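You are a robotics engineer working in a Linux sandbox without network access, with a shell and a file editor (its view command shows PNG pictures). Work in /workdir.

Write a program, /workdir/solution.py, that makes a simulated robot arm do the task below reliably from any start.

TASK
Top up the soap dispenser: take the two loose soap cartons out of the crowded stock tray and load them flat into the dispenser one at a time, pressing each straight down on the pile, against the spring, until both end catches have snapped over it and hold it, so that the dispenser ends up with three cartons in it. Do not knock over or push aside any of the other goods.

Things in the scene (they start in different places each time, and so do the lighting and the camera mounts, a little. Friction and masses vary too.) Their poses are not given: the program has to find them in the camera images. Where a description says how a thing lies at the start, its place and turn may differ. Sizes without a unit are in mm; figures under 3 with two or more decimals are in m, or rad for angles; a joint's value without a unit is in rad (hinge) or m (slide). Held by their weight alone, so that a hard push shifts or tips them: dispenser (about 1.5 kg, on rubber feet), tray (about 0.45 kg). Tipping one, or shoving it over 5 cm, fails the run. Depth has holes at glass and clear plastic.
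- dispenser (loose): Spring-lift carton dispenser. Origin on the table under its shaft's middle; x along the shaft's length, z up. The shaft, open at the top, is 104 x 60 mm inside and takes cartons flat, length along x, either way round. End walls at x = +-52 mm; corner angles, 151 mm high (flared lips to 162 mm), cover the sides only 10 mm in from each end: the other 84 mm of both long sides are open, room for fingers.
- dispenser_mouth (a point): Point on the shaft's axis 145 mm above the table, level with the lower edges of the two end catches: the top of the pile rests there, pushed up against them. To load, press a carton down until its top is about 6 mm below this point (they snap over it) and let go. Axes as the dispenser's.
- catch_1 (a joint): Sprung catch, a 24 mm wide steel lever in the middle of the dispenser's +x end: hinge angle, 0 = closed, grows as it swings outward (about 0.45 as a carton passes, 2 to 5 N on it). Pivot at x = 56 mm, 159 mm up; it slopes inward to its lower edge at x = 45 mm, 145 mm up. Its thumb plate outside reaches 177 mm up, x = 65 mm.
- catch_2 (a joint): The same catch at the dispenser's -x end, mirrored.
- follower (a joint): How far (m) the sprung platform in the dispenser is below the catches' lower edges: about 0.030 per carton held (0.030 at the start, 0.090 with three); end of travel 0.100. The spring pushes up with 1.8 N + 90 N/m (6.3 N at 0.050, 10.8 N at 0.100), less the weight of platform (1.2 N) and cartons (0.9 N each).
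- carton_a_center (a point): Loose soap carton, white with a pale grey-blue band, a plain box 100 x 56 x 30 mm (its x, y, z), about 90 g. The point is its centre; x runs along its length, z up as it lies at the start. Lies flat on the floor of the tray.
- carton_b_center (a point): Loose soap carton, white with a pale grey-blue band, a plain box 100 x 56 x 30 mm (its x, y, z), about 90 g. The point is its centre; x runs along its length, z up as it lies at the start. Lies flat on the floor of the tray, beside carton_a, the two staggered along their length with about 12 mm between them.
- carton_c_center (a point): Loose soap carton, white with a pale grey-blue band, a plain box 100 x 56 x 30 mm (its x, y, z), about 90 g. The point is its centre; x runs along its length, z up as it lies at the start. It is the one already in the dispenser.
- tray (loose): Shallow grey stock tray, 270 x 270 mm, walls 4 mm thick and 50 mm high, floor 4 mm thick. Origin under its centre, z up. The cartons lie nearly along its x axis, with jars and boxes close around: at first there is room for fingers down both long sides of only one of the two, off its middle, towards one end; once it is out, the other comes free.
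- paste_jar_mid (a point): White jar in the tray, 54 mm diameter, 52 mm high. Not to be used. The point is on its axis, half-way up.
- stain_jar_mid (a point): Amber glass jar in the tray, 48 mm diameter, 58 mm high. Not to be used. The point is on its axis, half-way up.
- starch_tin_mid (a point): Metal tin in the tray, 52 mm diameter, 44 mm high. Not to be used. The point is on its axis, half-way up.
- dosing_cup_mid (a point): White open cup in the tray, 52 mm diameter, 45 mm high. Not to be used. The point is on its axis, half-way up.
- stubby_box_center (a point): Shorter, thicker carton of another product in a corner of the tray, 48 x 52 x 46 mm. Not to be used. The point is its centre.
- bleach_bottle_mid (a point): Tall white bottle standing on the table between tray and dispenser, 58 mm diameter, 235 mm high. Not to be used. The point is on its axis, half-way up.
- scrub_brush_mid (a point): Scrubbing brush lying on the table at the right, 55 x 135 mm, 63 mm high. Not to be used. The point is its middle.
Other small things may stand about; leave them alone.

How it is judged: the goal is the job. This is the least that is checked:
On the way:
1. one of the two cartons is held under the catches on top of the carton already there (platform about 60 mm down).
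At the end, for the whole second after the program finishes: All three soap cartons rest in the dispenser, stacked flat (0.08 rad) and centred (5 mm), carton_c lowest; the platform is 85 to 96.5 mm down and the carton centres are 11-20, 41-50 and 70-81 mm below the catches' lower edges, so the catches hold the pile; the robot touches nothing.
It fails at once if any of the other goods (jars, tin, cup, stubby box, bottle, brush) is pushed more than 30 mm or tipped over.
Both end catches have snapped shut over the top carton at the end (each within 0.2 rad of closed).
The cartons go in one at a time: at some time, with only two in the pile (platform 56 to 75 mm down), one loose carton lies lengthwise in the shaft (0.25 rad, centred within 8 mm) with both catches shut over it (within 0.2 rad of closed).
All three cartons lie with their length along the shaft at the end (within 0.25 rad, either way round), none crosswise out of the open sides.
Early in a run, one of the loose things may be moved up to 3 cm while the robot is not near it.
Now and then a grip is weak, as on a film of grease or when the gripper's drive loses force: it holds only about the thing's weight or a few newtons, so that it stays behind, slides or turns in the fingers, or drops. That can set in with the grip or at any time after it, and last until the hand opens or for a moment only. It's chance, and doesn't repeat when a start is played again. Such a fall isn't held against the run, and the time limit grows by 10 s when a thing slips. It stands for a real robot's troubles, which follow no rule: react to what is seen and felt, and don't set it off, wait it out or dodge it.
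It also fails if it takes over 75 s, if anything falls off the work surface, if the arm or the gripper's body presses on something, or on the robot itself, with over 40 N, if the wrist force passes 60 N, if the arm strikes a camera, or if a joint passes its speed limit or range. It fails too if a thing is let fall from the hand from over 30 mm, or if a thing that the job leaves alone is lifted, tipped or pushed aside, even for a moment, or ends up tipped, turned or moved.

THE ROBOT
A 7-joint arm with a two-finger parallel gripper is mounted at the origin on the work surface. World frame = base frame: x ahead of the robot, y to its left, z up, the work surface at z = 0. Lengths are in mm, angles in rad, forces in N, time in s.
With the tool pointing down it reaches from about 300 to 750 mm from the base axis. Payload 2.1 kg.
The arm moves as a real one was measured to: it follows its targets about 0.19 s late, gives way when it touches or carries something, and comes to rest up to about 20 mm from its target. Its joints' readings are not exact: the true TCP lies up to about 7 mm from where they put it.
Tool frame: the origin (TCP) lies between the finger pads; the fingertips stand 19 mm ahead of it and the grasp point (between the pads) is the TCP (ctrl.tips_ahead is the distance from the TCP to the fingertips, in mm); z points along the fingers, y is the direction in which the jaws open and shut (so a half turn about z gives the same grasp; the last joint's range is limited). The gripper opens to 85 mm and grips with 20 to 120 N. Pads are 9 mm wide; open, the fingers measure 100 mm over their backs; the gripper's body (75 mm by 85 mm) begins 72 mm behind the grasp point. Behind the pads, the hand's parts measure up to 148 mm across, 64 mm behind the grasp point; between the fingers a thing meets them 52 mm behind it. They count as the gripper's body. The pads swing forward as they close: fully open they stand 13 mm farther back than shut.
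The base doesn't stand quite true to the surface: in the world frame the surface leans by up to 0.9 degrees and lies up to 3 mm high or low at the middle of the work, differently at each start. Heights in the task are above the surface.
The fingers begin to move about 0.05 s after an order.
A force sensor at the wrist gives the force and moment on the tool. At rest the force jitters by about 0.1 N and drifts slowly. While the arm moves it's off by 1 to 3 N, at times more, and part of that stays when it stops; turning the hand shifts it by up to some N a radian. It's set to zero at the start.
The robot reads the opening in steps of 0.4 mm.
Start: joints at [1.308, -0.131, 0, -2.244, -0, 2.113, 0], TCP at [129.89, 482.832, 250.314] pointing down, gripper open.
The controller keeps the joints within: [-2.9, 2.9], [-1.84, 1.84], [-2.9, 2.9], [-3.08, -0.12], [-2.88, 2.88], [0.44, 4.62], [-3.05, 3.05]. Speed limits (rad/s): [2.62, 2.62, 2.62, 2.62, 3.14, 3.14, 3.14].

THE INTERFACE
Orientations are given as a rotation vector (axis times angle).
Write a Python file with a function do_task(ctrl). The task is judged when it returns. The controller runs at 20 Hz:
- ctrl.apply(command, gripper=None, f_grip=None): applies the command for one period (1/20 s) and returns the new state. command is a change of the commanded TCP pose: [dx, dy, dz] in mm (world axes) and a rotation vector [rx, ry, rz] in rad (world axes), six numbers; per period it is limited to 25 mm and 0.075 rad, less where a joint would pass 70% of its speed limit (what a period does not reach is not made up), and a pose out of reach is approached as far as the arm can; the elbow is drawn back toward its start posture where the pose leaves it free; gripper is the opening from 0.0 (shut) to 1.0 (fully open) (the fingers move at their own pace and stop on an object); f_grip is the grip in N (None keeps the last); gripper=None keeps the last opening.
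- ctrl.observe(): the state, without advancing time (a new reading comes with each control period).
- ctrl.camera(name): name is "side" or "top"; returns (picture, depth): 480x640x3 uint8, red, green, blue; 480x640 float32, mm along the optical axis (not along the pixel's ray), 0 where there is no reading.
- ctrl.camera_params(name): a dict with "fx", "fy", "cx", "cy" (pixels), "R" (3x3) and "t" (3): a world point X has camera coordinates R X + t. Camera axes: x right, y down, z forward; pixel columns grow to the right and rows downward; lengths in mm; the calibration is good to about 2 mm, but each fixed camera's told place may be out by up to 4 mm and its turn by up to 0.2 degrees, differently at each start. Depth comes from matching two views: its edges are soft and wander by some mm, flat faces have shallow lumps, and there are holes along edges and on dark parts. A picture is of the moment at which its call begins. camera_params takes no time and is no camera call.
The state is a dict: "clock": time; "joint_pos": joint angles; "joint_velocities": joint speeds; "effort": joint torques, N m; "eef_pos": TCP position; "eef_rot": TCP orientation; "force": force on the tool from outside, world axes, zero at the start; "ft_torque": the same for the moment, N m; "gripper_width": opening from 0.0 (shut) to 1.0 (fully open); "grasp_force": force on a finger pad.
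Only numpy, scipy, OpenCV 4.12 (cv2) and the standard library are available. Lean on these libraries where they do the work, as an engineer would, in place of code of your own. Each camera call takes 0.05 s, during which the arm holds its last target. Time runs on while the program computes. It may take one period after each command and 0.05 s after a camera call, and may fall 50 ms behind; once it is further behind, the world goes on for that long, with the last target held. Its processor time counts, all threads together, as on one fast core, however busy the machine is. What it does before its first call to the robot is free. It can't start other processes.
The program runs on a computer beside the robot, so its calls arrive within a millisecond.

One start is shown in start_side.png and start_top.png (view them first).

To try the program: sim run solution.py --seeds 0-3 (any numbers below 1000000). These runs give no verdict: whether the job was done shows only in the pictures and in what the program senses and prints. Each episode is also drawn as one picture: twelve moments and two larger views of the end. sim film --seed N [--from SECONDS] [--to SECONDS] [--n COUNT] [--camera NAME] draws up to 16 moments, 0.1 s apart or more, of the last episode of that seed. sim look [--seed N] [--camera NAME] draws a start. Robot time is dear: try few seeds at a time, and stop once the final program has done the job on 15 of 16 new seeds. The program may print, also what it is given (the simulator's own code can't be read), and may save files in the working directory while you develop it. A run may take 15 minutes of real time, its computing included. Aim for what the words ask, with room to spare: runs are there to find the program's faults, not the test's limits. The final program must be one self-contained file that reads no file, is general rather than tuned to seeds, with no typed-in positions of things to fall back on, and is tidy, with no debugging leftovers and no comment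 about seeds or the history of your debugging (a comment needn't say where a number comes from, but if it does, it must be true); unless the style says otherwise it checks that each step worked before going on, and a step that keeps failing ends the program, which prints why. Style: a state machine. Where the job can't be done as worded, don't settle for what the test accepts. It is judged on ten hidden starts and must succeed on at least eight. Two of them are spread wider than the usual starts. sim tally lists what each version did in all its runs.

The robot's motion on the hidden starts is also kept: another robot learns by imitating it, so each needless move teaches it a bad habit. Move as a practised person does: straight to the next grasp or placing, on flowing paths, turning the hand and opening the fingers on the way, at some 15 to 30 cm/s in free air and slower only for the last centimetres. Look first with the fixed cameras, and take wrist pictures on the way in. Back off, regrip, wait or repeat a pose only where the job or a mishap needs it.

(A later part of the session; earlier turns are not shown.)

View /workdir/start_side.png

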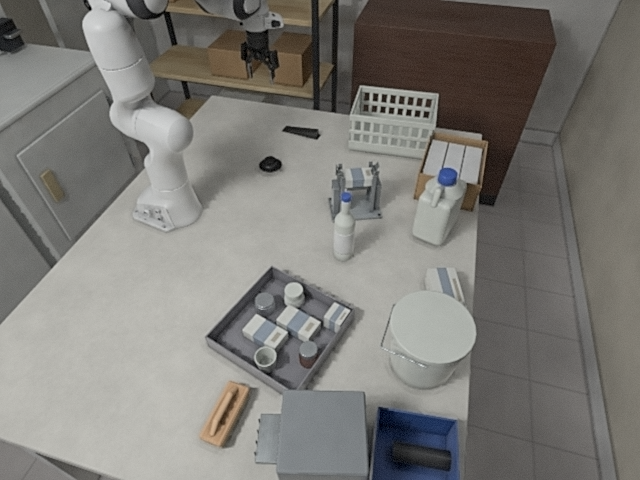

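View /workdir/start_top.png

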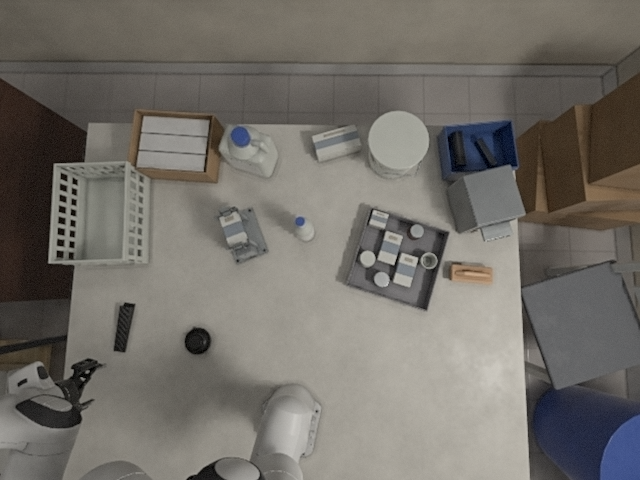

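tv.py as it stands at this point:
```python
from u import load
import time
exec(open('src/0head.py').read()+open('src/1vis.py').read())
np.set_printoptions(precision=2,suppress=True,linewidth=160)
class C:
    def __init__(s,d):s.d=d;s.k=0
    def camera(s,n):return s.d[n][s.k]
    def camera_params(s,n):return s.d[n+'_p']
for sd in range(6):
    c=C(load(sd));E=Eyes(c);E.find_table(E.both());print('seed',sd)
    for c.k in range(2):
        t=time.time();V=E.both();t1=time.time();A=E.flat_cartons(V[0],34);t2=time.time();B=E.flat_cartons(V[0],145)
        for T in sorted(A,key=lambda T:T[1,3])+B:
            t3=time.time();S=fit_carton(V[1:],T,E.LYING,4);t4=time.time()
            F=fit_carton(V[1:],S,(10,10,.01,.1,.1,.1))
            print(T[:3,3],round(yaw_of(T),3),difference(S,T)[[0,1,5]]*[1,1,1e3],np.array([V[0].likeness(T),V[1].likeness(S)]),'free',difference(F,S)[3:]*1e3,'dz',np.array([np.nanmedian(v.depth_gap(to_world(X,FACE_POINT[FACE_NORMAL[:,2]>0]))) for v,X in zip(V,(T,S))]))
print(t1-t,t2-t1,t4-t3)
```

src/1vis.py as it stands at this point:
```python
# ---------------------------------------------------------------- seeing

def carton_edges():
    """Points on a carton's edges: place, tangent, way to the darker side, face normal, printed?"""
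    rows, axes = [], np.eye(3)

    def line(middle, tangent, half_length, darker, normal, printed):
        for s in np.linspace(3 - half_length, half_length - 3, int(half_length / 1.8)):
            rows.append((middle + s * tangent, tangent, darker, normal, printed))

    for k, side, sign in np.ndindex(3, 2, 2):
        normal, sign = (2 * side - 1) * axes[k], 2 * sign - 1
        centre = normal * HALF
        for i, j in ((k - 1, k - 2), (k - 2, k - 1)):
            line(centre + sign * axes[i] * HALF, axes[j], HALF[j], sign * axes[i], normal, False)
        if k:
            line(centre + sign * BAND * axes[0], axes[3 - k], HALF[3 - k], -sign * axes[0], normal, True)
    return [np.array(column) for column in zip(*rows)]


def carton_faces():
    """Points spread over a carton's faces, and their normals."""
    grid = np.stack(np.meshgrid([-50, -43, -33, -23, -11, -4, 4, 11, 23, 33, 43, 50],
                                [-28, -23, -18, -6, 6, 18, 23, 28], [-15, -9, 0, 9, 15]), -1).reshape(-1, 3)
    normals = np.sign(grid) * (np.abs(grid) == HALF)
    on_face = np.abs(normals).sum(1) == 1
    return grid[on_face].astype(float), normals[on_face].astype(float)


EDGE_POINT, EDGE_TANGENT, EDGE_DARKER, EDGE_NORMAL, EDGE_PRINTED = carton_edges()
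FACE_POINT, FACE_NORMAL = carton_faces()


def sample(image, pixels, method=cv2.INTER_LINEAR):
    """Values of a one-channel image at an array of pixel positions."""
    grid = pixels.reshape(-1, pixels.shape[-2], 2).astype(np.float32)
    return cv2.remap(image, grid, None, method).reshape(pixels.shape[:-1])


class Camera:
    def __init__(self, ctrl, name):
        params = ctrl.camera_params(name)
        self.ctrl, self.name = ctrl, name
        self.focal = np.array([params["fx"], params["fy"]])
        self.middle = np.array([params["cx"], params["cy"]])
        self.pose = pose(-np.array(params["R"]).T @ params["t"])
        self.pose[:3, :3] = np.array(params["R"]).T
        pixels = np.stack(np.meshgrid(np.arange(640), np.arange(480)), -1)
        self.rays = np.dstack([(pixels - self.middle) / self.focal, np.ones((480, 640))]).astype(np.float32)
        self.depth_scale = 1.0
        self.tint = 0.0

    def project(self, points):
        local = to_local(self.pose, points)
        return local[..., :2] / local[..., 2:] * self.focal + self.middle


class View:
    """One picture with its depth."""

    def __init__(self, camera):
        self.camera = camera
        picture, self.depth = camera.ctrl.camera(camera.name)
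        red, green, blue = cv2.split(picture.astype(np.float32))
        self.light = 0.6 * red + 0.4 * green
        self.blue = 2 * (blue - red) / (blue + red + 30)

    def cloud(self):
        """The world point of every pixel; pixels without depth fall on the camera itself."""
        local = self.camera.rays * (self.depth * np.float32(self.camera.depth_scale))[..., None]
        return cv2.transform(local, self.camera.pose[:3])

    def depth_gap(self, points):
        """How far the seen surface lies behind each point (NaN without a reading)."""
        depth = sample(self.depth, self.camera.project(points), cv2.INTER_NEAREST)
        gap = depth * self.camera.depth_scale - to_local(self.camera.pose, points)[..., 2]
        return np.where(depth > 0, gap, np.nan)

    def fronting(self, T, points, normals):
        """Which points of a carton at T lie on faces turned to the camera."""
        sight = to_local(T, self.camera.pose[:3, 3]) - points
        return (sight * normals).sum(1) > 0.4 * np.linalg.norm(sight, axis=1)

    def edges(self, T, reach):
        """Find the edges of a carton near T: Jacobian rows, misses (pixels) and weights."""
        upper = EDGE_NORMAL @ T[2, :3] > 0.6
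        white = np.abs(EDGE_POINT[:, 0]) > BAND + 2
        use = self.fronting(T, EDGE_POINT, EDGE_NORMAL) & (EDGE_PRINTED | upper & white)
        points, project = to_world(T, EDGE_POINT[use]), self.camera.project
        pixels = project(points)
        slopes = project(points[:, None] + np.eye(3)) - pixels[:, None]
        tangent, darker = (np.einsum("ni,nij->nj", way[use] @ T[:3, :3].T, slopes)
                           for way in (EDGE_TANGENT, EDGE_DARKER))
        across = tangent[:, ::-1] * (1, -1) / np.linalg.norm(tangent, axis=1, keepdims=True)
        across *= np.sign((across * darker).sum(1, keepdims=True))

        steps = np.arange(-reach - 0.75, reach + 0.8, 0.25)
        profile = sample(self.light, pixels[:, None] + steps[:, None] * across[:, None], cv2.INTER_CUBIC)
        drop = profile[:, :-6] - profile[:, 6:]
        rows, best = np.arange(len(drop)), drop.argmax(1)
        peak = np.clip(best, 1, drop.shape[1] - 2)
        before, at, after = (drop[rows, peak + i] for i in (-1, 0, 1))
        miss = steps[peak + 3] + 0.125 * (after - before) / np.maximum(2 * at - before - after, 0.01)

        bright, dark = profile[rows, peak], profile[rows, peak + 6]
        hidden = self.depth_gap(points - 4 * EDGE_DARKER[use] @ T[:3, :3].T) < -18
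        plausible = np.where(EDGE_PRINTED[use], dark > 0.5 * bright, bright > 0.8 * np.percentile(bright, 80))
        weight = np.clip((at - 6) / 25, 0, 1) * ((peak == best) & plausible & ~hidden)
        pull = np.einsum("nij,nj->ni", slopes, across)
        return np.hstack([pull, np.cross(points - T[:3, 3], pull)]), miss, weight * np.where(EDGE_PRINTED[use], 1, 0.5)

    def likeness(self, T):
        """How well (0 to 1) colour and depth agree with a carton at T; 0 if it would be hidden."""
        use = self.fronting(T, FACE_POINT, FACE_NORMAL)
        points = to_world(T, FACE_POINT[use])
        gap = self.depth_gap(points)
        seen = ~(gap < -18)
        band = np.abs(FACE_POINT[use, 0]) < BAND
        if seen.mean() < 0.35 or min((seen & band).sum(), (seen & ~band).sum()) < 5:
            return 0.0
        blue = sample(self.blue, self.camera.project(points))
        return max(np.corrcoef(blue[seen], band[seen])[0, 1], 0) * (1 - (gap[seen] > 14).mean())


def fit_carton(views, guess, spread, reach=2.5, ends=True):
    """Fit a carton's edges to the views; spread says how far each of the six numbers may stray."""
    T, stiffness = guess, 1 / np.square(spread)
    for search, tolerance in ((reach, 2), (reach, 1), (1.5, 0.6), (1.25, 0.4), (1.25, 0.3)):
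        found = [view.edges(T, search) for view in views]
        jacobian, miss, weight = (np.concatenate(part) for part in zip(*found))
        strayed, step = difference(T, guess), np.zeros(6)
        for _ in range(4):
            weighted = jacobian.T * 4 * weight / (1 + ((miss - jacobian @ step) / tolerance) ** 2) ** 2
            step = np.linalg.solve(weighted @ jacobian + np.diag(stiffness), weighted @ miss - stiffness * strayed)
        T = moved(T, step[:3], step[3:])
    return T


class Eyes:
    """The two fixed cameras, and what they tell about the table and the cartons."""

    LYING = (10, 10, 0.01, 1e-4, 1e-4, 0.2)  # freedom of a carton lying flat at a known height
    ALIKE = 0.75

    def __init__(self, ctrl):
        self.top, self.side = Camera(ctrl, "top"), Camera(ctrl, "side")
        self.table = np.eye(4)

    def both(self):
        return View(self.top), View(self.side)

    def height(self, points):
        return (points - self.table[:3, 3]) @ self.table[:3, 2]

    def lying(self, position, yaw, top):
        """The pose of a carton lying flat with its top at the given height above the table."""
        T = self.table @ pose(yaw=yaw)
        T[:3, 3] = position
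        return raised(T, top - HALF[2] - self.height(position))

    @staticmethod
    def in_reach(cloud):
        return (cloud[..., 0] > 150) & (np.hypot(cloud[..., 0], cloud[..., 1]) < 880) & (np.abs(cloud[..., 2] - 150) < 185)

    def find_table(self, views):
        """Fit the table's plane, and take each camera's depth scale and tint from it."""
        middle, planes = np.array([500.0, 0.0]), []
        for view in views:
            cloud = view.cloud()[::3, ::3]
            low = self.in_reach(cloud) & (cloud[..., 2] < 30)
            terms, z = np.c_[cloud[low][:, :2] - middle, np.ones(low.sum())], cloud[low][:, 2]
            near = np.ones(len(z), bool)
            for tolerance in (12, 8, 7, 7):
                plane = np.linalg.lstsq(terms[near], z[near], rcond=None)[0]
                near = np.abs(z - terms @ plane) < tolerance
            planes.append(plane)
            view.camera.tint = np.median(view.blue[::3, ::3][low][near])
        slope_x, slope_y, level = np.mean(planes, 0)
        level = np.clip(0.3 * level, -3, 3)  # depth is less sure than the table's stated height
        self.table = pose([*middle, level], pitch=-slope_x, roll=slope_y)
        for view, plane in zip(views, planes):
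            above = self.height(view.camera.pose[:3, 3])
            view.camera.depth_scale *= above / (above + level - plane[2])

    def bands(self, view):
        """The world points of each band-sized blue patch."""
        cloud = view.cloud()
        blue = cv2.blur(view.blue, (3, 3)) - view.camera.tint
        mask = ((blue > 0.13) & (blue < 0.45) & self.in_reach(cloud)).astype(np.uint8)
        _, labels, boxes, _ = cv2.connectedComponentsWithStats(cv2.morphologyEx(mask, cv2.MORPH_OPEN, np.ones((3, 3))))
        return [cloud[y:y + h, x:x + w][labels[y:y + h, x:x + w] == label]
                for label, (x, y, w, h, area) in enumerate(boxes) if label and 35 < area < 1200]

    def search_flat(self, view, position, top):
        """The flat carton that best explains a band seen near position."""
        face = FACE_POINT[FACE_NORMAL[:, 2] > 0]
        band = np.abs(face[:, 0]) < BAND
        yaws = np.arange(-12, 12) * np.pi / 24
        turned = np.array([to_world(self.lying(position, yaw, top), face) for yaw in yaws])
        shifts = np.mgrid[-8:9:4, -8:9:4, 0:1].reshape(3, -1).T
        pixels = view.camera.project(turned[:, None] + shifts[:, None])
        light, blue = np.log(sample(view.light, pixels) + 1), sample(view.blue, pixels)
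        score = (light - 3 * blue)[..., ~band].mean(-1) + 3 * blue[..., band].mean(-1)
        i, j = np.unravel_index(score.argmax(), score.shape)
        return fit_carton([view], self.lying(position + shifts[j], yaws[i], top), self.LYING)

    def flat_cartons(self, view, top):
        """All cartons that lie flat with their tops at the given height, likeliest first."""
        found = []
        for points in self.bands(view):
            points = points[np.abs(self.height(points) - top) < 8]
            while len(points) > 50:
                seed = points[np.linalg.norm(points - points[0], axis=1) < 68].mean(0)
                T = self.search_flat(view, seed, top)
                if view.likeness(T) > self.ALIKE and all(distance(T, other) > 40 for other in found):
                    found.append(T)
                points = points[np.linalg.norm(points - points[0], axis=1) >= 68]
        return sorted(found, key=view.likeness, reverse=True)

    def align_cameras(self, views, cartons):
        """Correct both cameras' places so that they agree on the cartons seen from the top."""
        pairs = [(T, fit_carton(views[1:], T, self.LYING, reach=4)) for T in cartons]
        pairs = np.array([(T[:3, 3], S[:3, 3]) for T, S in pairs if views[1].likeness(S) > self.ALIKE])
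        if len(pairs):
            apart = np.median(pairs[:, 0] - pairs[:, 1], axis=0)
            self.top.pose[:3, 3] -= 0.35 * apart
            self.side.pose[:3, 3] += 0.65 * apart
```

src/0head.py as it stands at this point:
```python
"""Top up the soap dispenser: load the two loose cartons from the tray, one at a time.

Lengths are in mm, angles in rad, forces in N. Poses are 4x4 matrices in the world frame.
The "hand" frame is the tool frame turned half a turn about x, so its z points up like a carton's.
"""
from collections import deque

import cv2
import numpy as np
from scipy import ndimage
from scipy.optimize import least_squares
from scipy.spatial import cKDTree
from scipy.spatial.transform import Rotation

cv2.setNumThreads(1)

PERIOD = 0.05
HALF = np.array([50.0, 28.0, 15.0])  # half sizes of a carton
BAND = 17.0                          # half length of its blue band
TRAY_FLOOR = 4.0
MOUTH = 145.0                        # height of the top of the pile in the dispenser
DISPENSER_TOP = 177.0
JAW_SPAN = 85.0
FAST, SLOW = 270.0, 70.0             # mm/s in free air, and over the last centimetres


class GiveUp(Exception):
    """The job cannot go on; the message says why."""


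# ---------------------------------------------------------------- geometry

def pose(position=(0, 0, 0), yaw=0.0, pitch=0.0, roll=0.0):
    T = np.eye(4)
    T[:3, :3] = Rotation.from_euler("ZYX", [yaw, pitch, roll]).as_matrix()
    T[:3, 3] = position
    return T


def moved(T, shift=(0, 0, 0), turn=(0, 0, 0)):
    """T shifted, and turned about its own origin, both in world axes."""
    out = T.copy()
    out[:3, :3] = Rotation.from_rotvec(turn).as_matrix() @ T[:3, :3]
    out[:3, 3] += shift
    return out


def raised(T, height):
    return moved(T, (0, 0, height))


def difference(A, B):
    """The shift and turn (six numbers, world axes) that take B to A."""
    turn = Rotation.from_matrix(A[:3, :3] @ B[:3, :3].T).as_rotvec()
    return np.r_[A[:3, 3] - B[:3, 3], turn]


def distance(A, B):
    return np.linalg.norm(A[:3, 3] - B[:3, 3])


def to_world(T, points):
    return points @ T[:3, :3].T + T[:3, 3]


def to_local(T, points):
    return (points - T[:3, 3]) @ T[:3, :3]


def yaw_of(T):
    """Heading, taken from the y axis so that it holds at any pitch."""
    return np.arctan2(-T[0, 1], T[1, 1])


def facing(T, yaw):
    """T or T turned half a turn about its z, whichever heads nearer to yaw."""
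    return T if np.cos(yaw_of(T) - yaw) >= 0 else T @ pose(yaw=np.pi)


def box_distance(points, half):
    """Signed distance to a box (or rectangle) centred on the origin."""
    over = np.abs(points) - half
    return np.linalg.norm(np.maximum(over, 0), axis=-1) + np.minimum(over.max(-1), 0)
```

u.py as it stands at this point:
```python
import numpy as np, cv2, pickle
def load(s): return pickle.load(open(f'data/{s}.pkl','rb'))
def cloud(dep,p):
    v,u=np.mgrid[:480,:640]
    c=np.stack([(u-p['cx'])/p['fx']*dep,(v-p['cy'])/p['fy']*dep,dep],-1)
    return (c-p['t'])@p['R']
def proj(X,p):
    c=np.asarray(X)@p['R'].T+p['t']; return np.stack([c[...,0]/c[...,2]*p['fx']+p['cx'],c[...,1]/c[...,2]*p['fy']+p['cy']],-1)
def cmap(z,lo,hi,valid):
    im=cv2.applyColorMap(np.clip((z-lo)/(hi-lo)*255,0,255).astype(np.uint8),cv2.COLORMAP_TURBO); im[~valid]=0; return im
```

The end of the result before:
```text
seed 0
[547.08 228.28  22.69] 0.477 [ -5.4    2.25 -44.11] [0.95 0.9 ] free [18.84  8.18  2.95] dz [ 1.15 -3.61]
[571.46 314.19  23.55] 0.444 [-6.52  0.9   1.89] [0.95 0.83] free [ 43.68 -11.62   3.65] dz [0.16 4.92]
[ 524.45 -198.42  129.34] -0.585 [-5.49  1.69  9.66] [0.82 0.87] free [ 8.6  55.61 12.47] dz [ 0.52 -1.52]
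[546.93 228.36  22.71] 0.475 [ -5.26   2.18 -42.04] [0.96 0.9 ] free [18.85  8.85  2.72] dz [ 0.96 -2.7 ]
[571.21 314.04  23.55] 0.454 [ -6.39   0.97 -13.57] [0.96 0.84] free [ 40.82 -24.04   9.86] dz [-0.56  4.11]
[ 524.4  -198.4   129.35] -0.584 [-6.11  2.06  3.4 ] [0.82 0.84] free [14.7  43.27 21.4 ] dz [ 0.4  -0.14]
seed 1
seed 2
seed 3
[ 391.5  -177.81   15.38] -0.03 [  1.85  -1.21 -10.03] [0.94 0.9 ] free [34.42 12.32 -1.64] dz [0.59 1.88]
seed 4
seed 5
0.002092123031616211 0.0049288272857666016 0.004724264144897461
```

```bash
cd /workdir; cat > tv2.py <<'E'
exec(open('tv.py').read().split('for sd in')[0])
from u import cmap
o=[]
for sd in range(6):
    c=C(load(sd));E=Eyes(c);V=E.both();E.find_table(V);print(E.top.tint)
    o.append(cv2.resize(cmap(cv2.blur(V[0].blue,(3,3))-E.top.tint,-.1,.25,V[0].blue>-9)[130:320,130:420],None,fx=2,fy=2))
cv2.imwrite('a.png',np.vstack([np.hstack(o[:3]),np.hstack(o[3:])]))
E
python3 tv2.py
```

View /workdir/a.png

```text
-0.051575933
-0.02259887
-0.0125
-0.04682274
-0.044692736
-0.022988506
```

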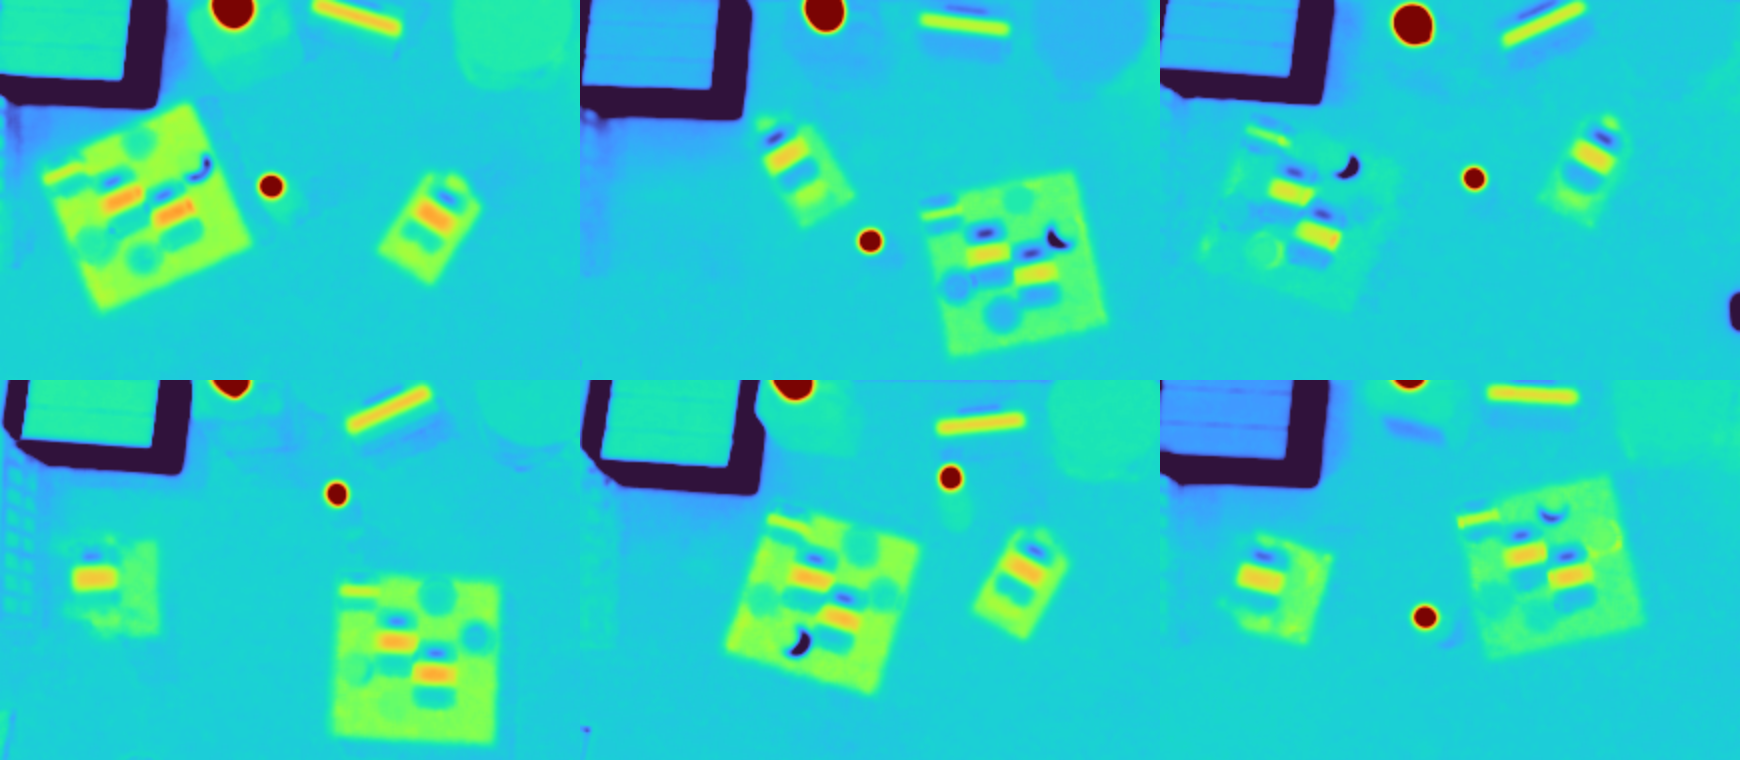

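```bash
cd /workdir; python3 - <<'E'
s=open('src/1vis.py').read()
a=s.index("    def bands(");b=s.index("    def search_flat")
s=s[:a]+'''    def bands(self, view):
        """World points of the band-sized spots that are bluer than their surroundings."""
        blue = cv2.GaussianBlur(np.clip(view.blue - view.camera.tint, -0.03, 0.3), (0, 0), 2.5)
        spot = blue - cv2.blur(blue, (25, 25))
        peaks = (spot == cv2.dilate(spot, np.ones((7, 7)))) & (spot > 0.02) & (blue > 0.06) & (blue < 0.25)
        cloud = view.cloud()
        patches = (cloud[y:y + 5, x:x + 5] for y, x in np.argwhere(peaks[2:-2, 2:-2]))
        return [np.median(patch[self.in_reach(patch)], 0) for patch in patches if self.in_reach(patch).sum() > 8]

'''+s[b:]
a=s.index("        found = []\n        for points in self.bands");b=s.index("    def align_cameras")
s=s[:a]+'''        found = []
        fits = [self.search_flat(view, spot, top) for spot in self.bands(view) if abs(self.height(spot) - top) < 9]
        for T in sorted(fits, key=view.likeness, reverse=True):
            if view.likeness(T) > self.ALIKE and all(distance(T, other) > 40 for other in found):
                found.append(T)
        return found

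'''+s[b:]
s=s.replace("-8:9:4, -8:9:4","-12:13:4, -12:13:4").replace(", ends=True","").replace("ALIKE = 0.75","ALIKE = 0.68")
open('src/1vis.py','w').write(s)
E
sed -i 's/for c.k in range(2)/for c.k in range(1)/; s/^        for T in sorted(A/        print([round(float(V[0].likeness(E.search_flat(V[0],p,E.height(p)))),2) for p in E.bands(V[0])])\n&/' tv.py; OMP_NUM_THREADS=1 python3 tv.py
```

```text
seed 0
[0.77, 0.72, 0.41, 0.37, 0.5, 0.0, 0.34, 0.36, 0.91, 0.23, 0.82, 0.95, 0.34, 0.32, 0.0, 0.37, 0.52, 0.34, 0.42]
[547.1  228.3   22.71] 0.478 [ -5.4    2.2  -46.27] [0.95 0.9 ] free [19.17  9.54  6.61] dz [ 1.17 -3.54]
[571.47 314.11  23.55] 0.444 [-6.52  0.96  2.58] [0.95 0.83] free [ 44.17 -14.35   3.2 ] dz [0.16 4.94]
[ 524.45 -198.42  129.35] -0.584 [-5.49  1.68  7.2 ] [0.82 0.85] free [ 7.04 55.69 14.38] dz [ 0.53 -1.48]
seed 1
[0.72, 0.75, 0.71, 0.94, 0.44, 0.92, 0.96]
[ 442.49 -225.16   19.16] 0.158 [ 3.47 -7.84 11.97] [0.96 0.9 ] free [20.04 30.6  10.23] dz [ 2.25 -1.19]
[ 477.32 -147.69   18.83] 0.147 [ 4.3  -9.62 13.97] [0.89 0.92] free [22.83 27.56  6.15] dz [3.21 1.08]
[625.88 164.37 128.21] 0.523 [  4.28 -10.67   8.75] [0.93 0.83] free [  7.79 -15.11 -11.61] dz [-1.11  1.69]
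seed 2
[0.79, 0.74, 0.88, 0.96, 0.95]
[502.06 244.96  21.49] -0.33 [ 1.83 14.07 24.51] [0.76 0.49] free [40.65 27.12 -1.42] dz [ 2.27 -0.24]
[577.17 308.29  22.69] -0.277 [-2.16  1.96 31.07] [0.94 0.84] free [20.08 35.18 -2.47] dz [ 4.11 -1.54]
[ 621.84 -194.14  128.27] -0.503 [-0.8   1.68 20.82] [0.91 0.83] free [33.98 39.57 32.6 ] dz [ 0.97 -0.4 ]
seed 3
[0.73, 0.68, 0.9, 0.18, 0.57, 0.92, 0.91]
[ 391.5  -177.83   15.36] -0.031 [ 1.85 -1.16 -9.36] [0.94 0.9 ] free [35.1  11.73 -2.41] dz [0.58 2.05]
[ 443.16 -113.62   16.28] -0.019 [  1.79  -0.71 -13.12] [0.92 0.82] free [39.89 13.9  -4.56] dz [2.47 3.68]
[522.85 353.29 129.24] 0.094 [ 1.98 -5.36 -2.33] [0.88 0.87] free [29.08  8.42  0.51] dz [0.16 4.62]
seed 4
[0.69, 0.73, 0.66, 0.26, 0.45, 0.27, 0.5, 0.78, 0.56, 0.96, 0.42, 0.92, 0.33, 0.63, 0.32, 0.3]
[506.33 111.03  20.68] -0.285 [-1.44  1.83 -3.97] [0.92 0.89] free [32.43 23.02  9.32] dz [1.17 3.16]
[573.47 162.69  19.98] -0.236 [-1.63  2.46 12.81] [0.96 0.79] free [30.95 16.04 11.36] dz [4.21 8.18]
[ 571.2  -197.39  131.46] -0.508 [-0.2   1.67 40.3 ] [0.85 0.89] free [-11.2   51.16  10.3 ] dz [ 2.21 -0.36]
seed 5
[0.76, 0.74, 0.76, 0.93, 0.91, 0.94]
[ 564.61 -164.19   18.08] 0.196 [ 0.98  1.53 23.88] [0.94 0.88] free [42.28 21.08 -4.27] dz [1.55 3.  ]
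[601.38 -86.63  19.24] 0.194 [-0.41 -0.7  27.  ] [0.91 0.88] free [19.54 17.5   4.94] dz [3.42 0.57]
[549.04 312.18 136.1 ] -0.269 [-2.09  1.65 25.91] [0.9  0.85] free [27.37 10.31 -0.17] dz [2.31 5.41]
0.0012307167053222656 0.016791343688964844 0.0025696754455566406
```

```bash
cd /workdir; python3 - <<'E'
s=open('src/1vis.py').read()
a=s.index("    def search_flat");b=s.index("    def flat_cartons")
s=s[:a]+s[b:]
s=s.replace('''        fits = [self.search_flat(view, spot, top) for spot in self.bands(view) if abs(self.height(spot) - top) < 9]
''','''        guesses = [self.lying(spot, 0, top) for spot in self.bands(view) if abs(self.height(spot) - top) < 9]
        fits = [fit_carton([view], view.search(T, 12, np.pi / 2), self.LYING) for T in guesses]
''')
s=s.replace('''    def edges(self''','''    def search(self, T, reach, swing=0.0):
        """The level shift and turn of T that best lays its band and white ends on the picture."""
        face = FACE_POINT[self.fronting(T, FACE_POINT, FACE_NORMAL) & (FACE_NORMAL @ T[2, :3] > 0.6)]
        band = np.abs(face[:, 0]) < BAND
        if not band.any():
            return T
        turns = [(0, 0, yaw) for yaw in np.linspace(-swing, swing, 2 * int(swing / 0.13) + 1)]
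        shifts = np.mgrid[-reach:reach + 1:4, -reach:reach + 1:4, 0:1].reshape(3, -1).T
        points = np.array([to_world(moved(T, turn=turn), face) for turn in turns])[:, None] + shifts[:, None]
        pixels, seen = self.camera.project(points), ~(self.depth_gap(points) < -18)
        light, blue = np.log(sample(self.light, pixels) + 1), sample(self.blue, pixels)

        def mean(values, part):
            return (values * (seen & part)).sum(-1) / np.maximum((seen & part).sum(-1), 0.3 * part.sum())

        score = mean(light - 4 * blue, ~band) + 4 * mean(np.minimum(blue, 0.2), band)
        i, j = np.unravel_index(score.argmax(), score.shape)
        return moved(T, shifts[j], turns[i])

    def edges(self''')
a=s.index("    def align_cameras")
s=s[:a]+'''    def follow(self, view, T, reach=36, swing=0.3):
        """Where the carton last seen lying flat at T is now; None if this view does not show it."""
        found = fit_carton([view], view.search(T, reach, swing), self.LYING)
        return found if view.likeness(found) > self.ALIKE else None

    def align_cameras(self, side_view, cartons):
        """Shift both cameras so that they agree, above all on the first of the cartons.

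        The cartons are as seen from the top; they are returned as the shifted camera sees them.
        """
        pairs = [(T, self.follow(side_view, T, 16, 0)) for T in cartons]
        apart = [difference(T, seen)[:3] for T, seen in pairs if seen is not None] or [np.zeros(3)]
        shift = -0.35 * np.median(apart, axis=0)
        self.top.pose[:3, 3] += shift
        self.side.pose[:3, 3] += shift + apart[0]
        return [moved(T, shift) for T in cartons]

    def clutter(self, view, hand):
        """Note what stands on the table; where the arm hides it, the earlier reading is kept."""
        cloud = cv2.medianBlur(view.cloud(), 3)
        near_hand = np.hypot(cloud[..., 0] - hand[0, 3], cloud[..., 1] - hand[1, 3]) < 100
        robot = (view.depth > 0) & (cloud[..., 2] > np.where(near_hand, hand[2, 3] - 25, 335)) & (cloud[..., 2] < 900)
        fresh = (cv2.dilate(robot.astype(np.uint8), np.ones((11, 11))) == 0) & (cloud[..., 2] < 335)
        self.scene[fresh] = cloud[fresh]
        points = self.scene[self.in_reach(self.scene)]
        return points[self.height(points) > 16]


'''
s=s.replace("        self.table = np.eye(4)\n","        self.table = np.eye(4)\n        self.scene = np.zeros((480, 640, 3), np.float32)\n")
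open('src/1vis.py','w').write(s)
E
cat > src/3plan.py <<'E'

# ---------------------------------------------------------------- planning

def plan_grasp(carton, clutter):
    """The best hand pose across a flat carton, its score, and the room round the open fingers."""
    local = to_local(carton, clutter)
    local = local[(np.abs(local[:, :2]).max(1) < 100) & (local[:, 2] > 2), :2]
    local = local[box_distance(local, HALF[:2]) > 7]
    options = []
    for along in np.arange(-30, 31, 2):
        gaps = box_distance(np.c_[local[:, 0] - along, np.abs(local[:, 1]) - 44], (5, 7))
        room = np.sort(np.r_[gaps, [99] * 3])[2]
        options.append((min(room, 16) + 0.05 * min(room, 25) - 0.2 * abs(along), room, along))
    score, room, along = max(options)
    return carton @ pose((along, 0, 10)), score, room


def plan_route(start, goal, clutter, loaded):
    """Hand poses along the shortest bowed path that clears the clutter."""
    tall = clutter[::2][clutter[::2, 2] > 45]
    a, b = start[:3, 3], goal[:3, 3]
    share = np.linspace(0, 1, 17)
    across = np.cross(b - a, (0, 0, 1)) / max(np.linalg.norm((b - a)[:2]), 1)
    options = []
    for bow in range(-180, 181, 30):
        path = a + np.outer(share, b - a) + np.outer(bow * np.sin(np.pi * share), across)
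        apart = cdist(path[1:-1, :2], tall[:, :2])
        margin = np.interp(apart, (80, 110, 112), (40, -25, -999))
        path[1:-1, 2] = np.maximum(path[1:-1, 2], (tall[:, 2] + margin).max(1))
        for _ in range(60):  # pull the path taut over the obstacles
            path[1:-1, 2] = np.maximum(path[1:-1, 2], (path[:-2, 2] + path[2:, 2]) / 2)
        radius = np.hypot(path[:, 0], path[:, 1])
        cost = np.linalg.norm(np.diff(path, axis=0), axis=1).sum()
        cost += 10 * np.abs(radius - np.clip(radius, 330, 720)).max()
        if loaded:  # a carton that slips should not land on something tall
            cost += 4 * max(0, 95 - apart[:, tall[:, 2] > 195].min(initial=999))
        options.append((cost, path))
    path = min(options, key=lambda option: option[0])[1]
    turn = difference(goal, start)[3:]
    return [moved(start, point - a, min(1.15 * s, 1) * turn) for point, s in zip(path[1:], share[1:])]


E
sed -i 's/^from scipy import ndimage\n//; s/from scipy.spatial import cKDTree/from scipy.spatial.distance import cdist/; /import ndimage/d' src/0head.py
cat > src/4job.py <<'E'
class Job:
    def __init__(self, ctrl):
        self.eyes = Eyes(ctrl)
        self.arm = Arm(ctrl)
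        self.loaded = 0

    def move(self, goal, speed):
        while not self.arm.step_toward(goal, speed): pass

    def run(self):
        E, A = self.eyes, self.arm
        V = E.both(); E.find_table(V)
        pile, *loose = E.align_cameras(V[1], E.flat_cartons(V[0], MOUTH)[:1] + E.flat_cartons(V[0], 34))
        cl = E.clutter(V[0], A.hand)
        pile = facing(pile, 0)
        for n in range(2):
            gs = [plan_grasp(facing(T, 0), cl) for T in loose]; i = int(np.argmax([g[1] for g in gs])); G = gs[i][0]; T = facing(loose.pop(i), 0)
            print(A.clock, [g[1:] for g in gs], to_local(T, G[:3, 3]))
            for W in plan_route(A.lead, raised(G, 85), cl, False): self.move(W, FAST)
            mark('hover', T); E.both()
            self.move(raised(G, 35), 150); self.move(G, SLOW)
            while distance(A.hand, G) > 4: A.tick()
            A.opening = 0
            for k in range(14): A.tick()
            mark('grasp', T); V = E.both()
            cl = E.clutter(V[0], A.hand); cl = cl[box_distance(to_local(T, cl), HALF) > 8]
            ih = pose(to_local(A.hand, T[:3, 3]) * (1, 0, 1))
            self.move(raised(G, 80), 200)
            mark('held', A.hand @ ih); E.both()
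            H = raised(pile, 85) @ np.linalg.inv(ih)
            for k, W in enumerate(plan_route(A.lead, H, cl, True)):
                self.move(W, FAST)
                if k in (2, 15): mark('held', A.hand @ ih); E.both()
            while distance(A.hand, H) > 15: A.tick()
            for k in range(2):
                mark('held', A.hand @ ih); V = E.both()
                S = fit_carton(V[1:], V[1].search(A.hand @ ih, 8), (6, 6, .01, 1e-4, 1e-4, 1e-4))
                print('held', difference(S, A.hand @ ih)[:3], V[1].likeness(S), V[0].likeness(S))
                ih2 = np.linalg.inv(A.hand) @ S
                A.tick(); A.tick()
            mark('pile', pile)
            P = pile @ np.linalg.inv(ih2); mark('press', P)
            self.move(raised(P, 65), 100)
            f0 = A.force.copy()
            for k in range(100):
                A.step_toward(raised(P, -11), 40)
                f = A.force - f0
                A.push[2] += 0.4 * (-0.6 * max(f[2], 0) - A.push[2])
                if A.hand[2, 3] < P[2, 3] - 10 or f[2] > 25: break
            mark('pressed', P)
            A.halt(); A.opening = 85
            for k in range(8):
                A.tick(); A.push[2] += 0.7 * (-0.6 * max((A.force - f0)[2], 0) - A.push[2])
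            A.push[:] = 0
            self.move(raised(P, 85), 200)
            for k in range(8): A.tick()
            mark('after', pile); V = E.both()


def do_task(ctrl):
    Job(ctrl).run()
E
cat > src/dev.py <<'E'


import pickle, traceback
np.set_printoptions(precision=2, suppress=True, linewidth=170)
REC = dict(ticks=[], pics=[], marks=[])
def mark(name, T=None): REC['marks'].append((name, T, len(REC['ticks']), len(REC['pics'])))
class Rec:
    def __init__(s, c): s.c = c
    def observe(s): return s.c.observe()
    def camera_params(s, n): REC[n] = s.c.camera_params(n); return REC[n]
    def camera(s, n):
        r = s.c.camera(n); REC['pics'].append((n, len(REC['ticks']), r)); return r
    def apply(s, a, **k):
        r = s.c.apply(a, **k); A = JOB.arm; REC['ticks'].append((r, A.commanded, A.expected, A.integral, A.push.copy())); return r
def do_task(ctrl):
    global JOB
    JOB = Job(Rec(ctrl))
    try: JOB.run()
    except Exception: print(traceback.format_exc())
    E = JOB.eyes
    REC['cal'] = (E.table, {c.name: (c.pose, c.depth_scale, c.tint) for c in (E.top, E.side)})
    key = int(abs(REC['top']['t'][0]) * 1000); print('key', key)
    pickle.dump(REC, open('/workdir/data/k%d.pkl' % key, 'wb'))
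E
cat > go.sh <<'E'
#!/bin/bash
cd /workdir; cat src/[0-9]*.py > solution.py; cat solution.py src/dev.py $2 > dev.py
sim run dev.py --seeds $1 | tee last.txt
awk '/^seed [0-9]+:/{s=$2; sub(":","",s)} $1=="key"{system("mv data/k"$2".pkl data/r"s".pkl")}' last.txt
E
chmod +x go.sh; time ./go.sh 0-2
```

```text
seed 0: stopped at 25.20 s: the program stopped with an error, or used up its computing time (25.2 s, 0.05 s of it while the program computed)
  peaks (forces smoothed over 0.04 s; joint_speed as a share of its limit): {'wrist_N': 27.82, 'joint_speed': 0.27}
  printed:
    Traceback (most recent call last):
      File "/workdir/dev.py", line 539, in do_task
        pickle.dump(REC, open('/workdir/data/k%d.pkl' % key, 'wb'))
        ~~~~~~~~~~~^^^^^^^^^^^^^^^^^^^^^^^^^^^^^^^^^^^^^^^^^^^^^^^^
    OSError: [Errno 27] File too large
    0.0 [(np.float64(11.372708431344584), np.float64(11.974008029851984)), (np.float64(15.212462494964525), np.float64(16.249249899290486))] [ 8. -0. 10.]
    held [-3.09 -2.16  0.  ] 0.7763724557863897 0.0
    held [2.93 9.91 0.  ] 0.7777680731281178 0.0
    11.7 [(np.float64(16.81553004539246), np.float64(16.310600907849196))] [-0.  0. 10.]
    held [0.94 1.96 0.  ] 0.8668039729539242 0.0
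    held [ 0.14  5.37 -0.  ] 0.845865849964746 0.0
    key 135628
seed 1: stopped at 26.00 s: the program stopped with an error, or used up its computing time (26.0 s)
  peaks (forces smoothed over 0.04 s; joint_speed as a share of its limit): {'wrist_N': 26.84, 'joint_speed': 0.28}
  printed:
    Traceback (most recent call last):
      File "/workdir/dev.py", line 539, in do_task
        pickle.dump(REC, open('/workdir/data/k%d.pkl' % key, 'wb'))
        ~~~~~~~~~~~^^^^^^^^^^^^^^^^^^^^^^^^^^^^^^^^^^^^^^^^^^^^^^^^
    OSError: [Errno 27] File too large
    0.0 [(np.float64(10.778636996242867), np.float64(13.693939996421777)), (np.float64(12.417169063492436), np.float64(16.343381269848727))] [22. -0. 10.]
    held [-0.14 13.37  0.  ] 0.8306983503947679 0.8220998589588171
    held [-1.28  6.62 -0.  ] 0.8528938442177213 0.9316438450501472
    11.85 [(np.float64(17.25), np.float64(31.462891153051952))] [ 0.  0. 10.]
    held [-4.37  9.59  0.  ] 0.7791345420752263 0.0
    held [-4.83  4.45 -0.  ] 0.6670255540694342 0.0
    key 115296
seed 2: stopped at 29.35 s: the program stopped with an error, or used up its computing time (29.35 s)
  peaks (forces smoothed over 0.04 s; joint_speed as a share of its limit): {'wrist_N': 21.58, 'joint_speed': 0.31}
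  printed:
    Traceback (most recent call last):
      File "/workdir/dev.py", line 539, in do_task
        pickle.dump(REC, open('/workdir/data/k%d.pkl' % key, 'wb'))
        ~~~~~~~~~~~^^^^^^^^^^^^^^^^^^^^^^^^^^^^^^^^^^^^^^^^^^^^^^^^
    OSError: [Errno 27] File too large
    0.0 [(np.float64(13.216916048410868), np.float64(16.338320968217324)), (np.float64(-2.9261074569884347), np.float64(-2.405816625703271))] [18.  0. 10.]
    held [ 3.21 -5.28  0.  ] 0.7281803064397251 0.0
    held [ 5.58  0.92 -0.  ] 0.7189688612504913 0.0
    14.35 [(np.float64(-2.014308952774084), np.float64(-1.5374370978800798))] [ 2. -0. 10.]
    held [ 0.27  0.21 -0.  ] 0.8219374835633722 0.0
    held [ 2.1   7.26 -0.  ] 0.7437247277455288 0.0
    key 147695
seed 0 drawn, picture: /workdir/pics/film_10_0.png
seed 1 drawn, picture: /workdir/pics/film_10_1.png
seed 2 drawn, picture: /workdir/pics/film_10_2.png
3 run

real	0m51.652s
user	0m0.043s
sys	0m0.016s
```

View /workdir/pics/film_10_0.png

```bash
cd /workdir; ls -la data; cat > salv.py <<'E'
import pickle
for s,k in enumerate((135628,115296,147695)):
    U=pickle._Unpickler(open(f'data/k{k}.pkl','rb'))
    try:U.load()
    except Exception as e:print(repr(e))
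    st=U.metastack
    print([(len(x),[type(y).__name__ for y in x[:4]]) for x in st])
    d=pickle.load(open(f'data/{s}.pkl','rb'))
    pickle.dump(dict(ticks=st[1][1],pics=[p for p in st[2] if isinstance(p,tuple) and len(p)==3],top=d['top_p'],side=d['side_p']),open(f'data/o{s}.pkl','wb'))
E
python3 salv.py
```

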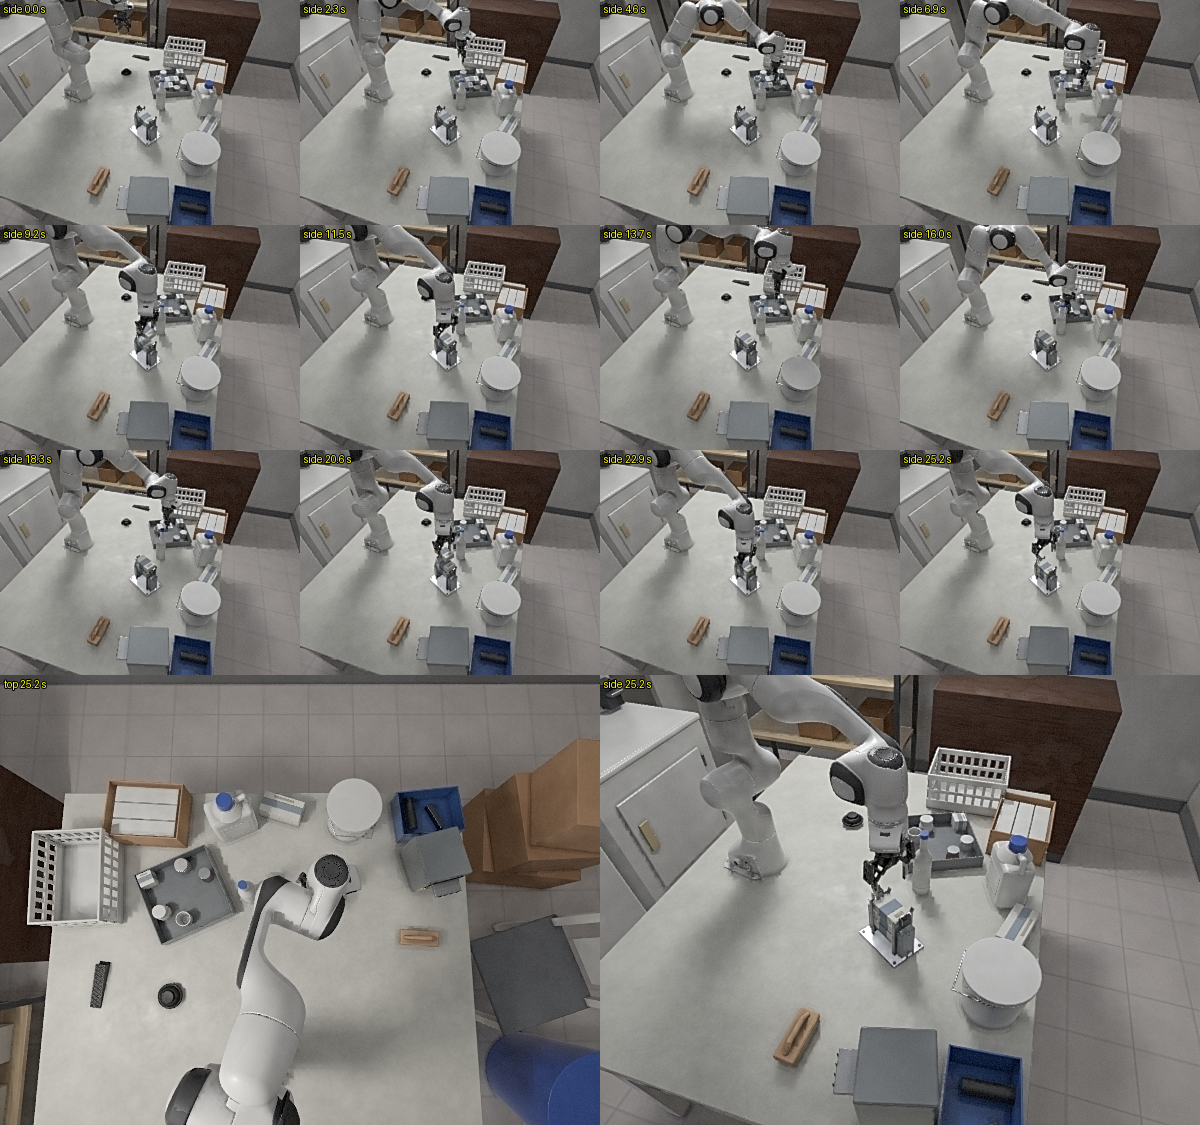

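```text
total 331344
drwxr-xr-x 2 agent agent     4096 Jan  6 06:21 .
drwxr-xr-x 5 agent agent     4096 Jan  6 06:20 ..
-rw-r--r-- 1 agent agent 12904271 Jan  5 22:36 0.pkl
-rw-r--r-- 1 agent agent 12904271 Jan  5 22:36 1.pkl
-rw-r--r-- 1 agent agent 12904271 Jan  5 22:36 2.pkl
-rw-r--r-- 1 agent agent 12904271 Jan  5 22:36 3.pkl
-rw-r--r-- 1 agent agent 12904271 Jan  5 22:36 4.pkl
-rw-r--r-- 1 agent agent 12904271 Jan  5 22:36 5.pkl
-rw-r--r-- 1 agent agent      256 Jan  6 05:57 arm.npy
-rw-r--r-- 1 agent agent 60516137 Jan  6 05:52 probe.pkl
-rw-r--r-- 1 agent agent 67108864 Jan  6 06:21 r0.pkl
-rw-r--r-- 1 agent agent 67108864 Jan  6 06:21 r1.pkl
-rw-r--r-- 1 agent agent 67108864 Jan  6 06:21 r2.pkl
Traceback (most recent call last):
  File "/workdir/salv.py", line 3, in <module>
    U=pickle._Unpickler(open(f'data/k{k}.pkl','rb'))
                        ~~~~^^^^^^^^^^^^^^^^^^^^^^^
FileNotFoundError: [Errno 2] No such file or directory: 'data/k135628.pkl'
```

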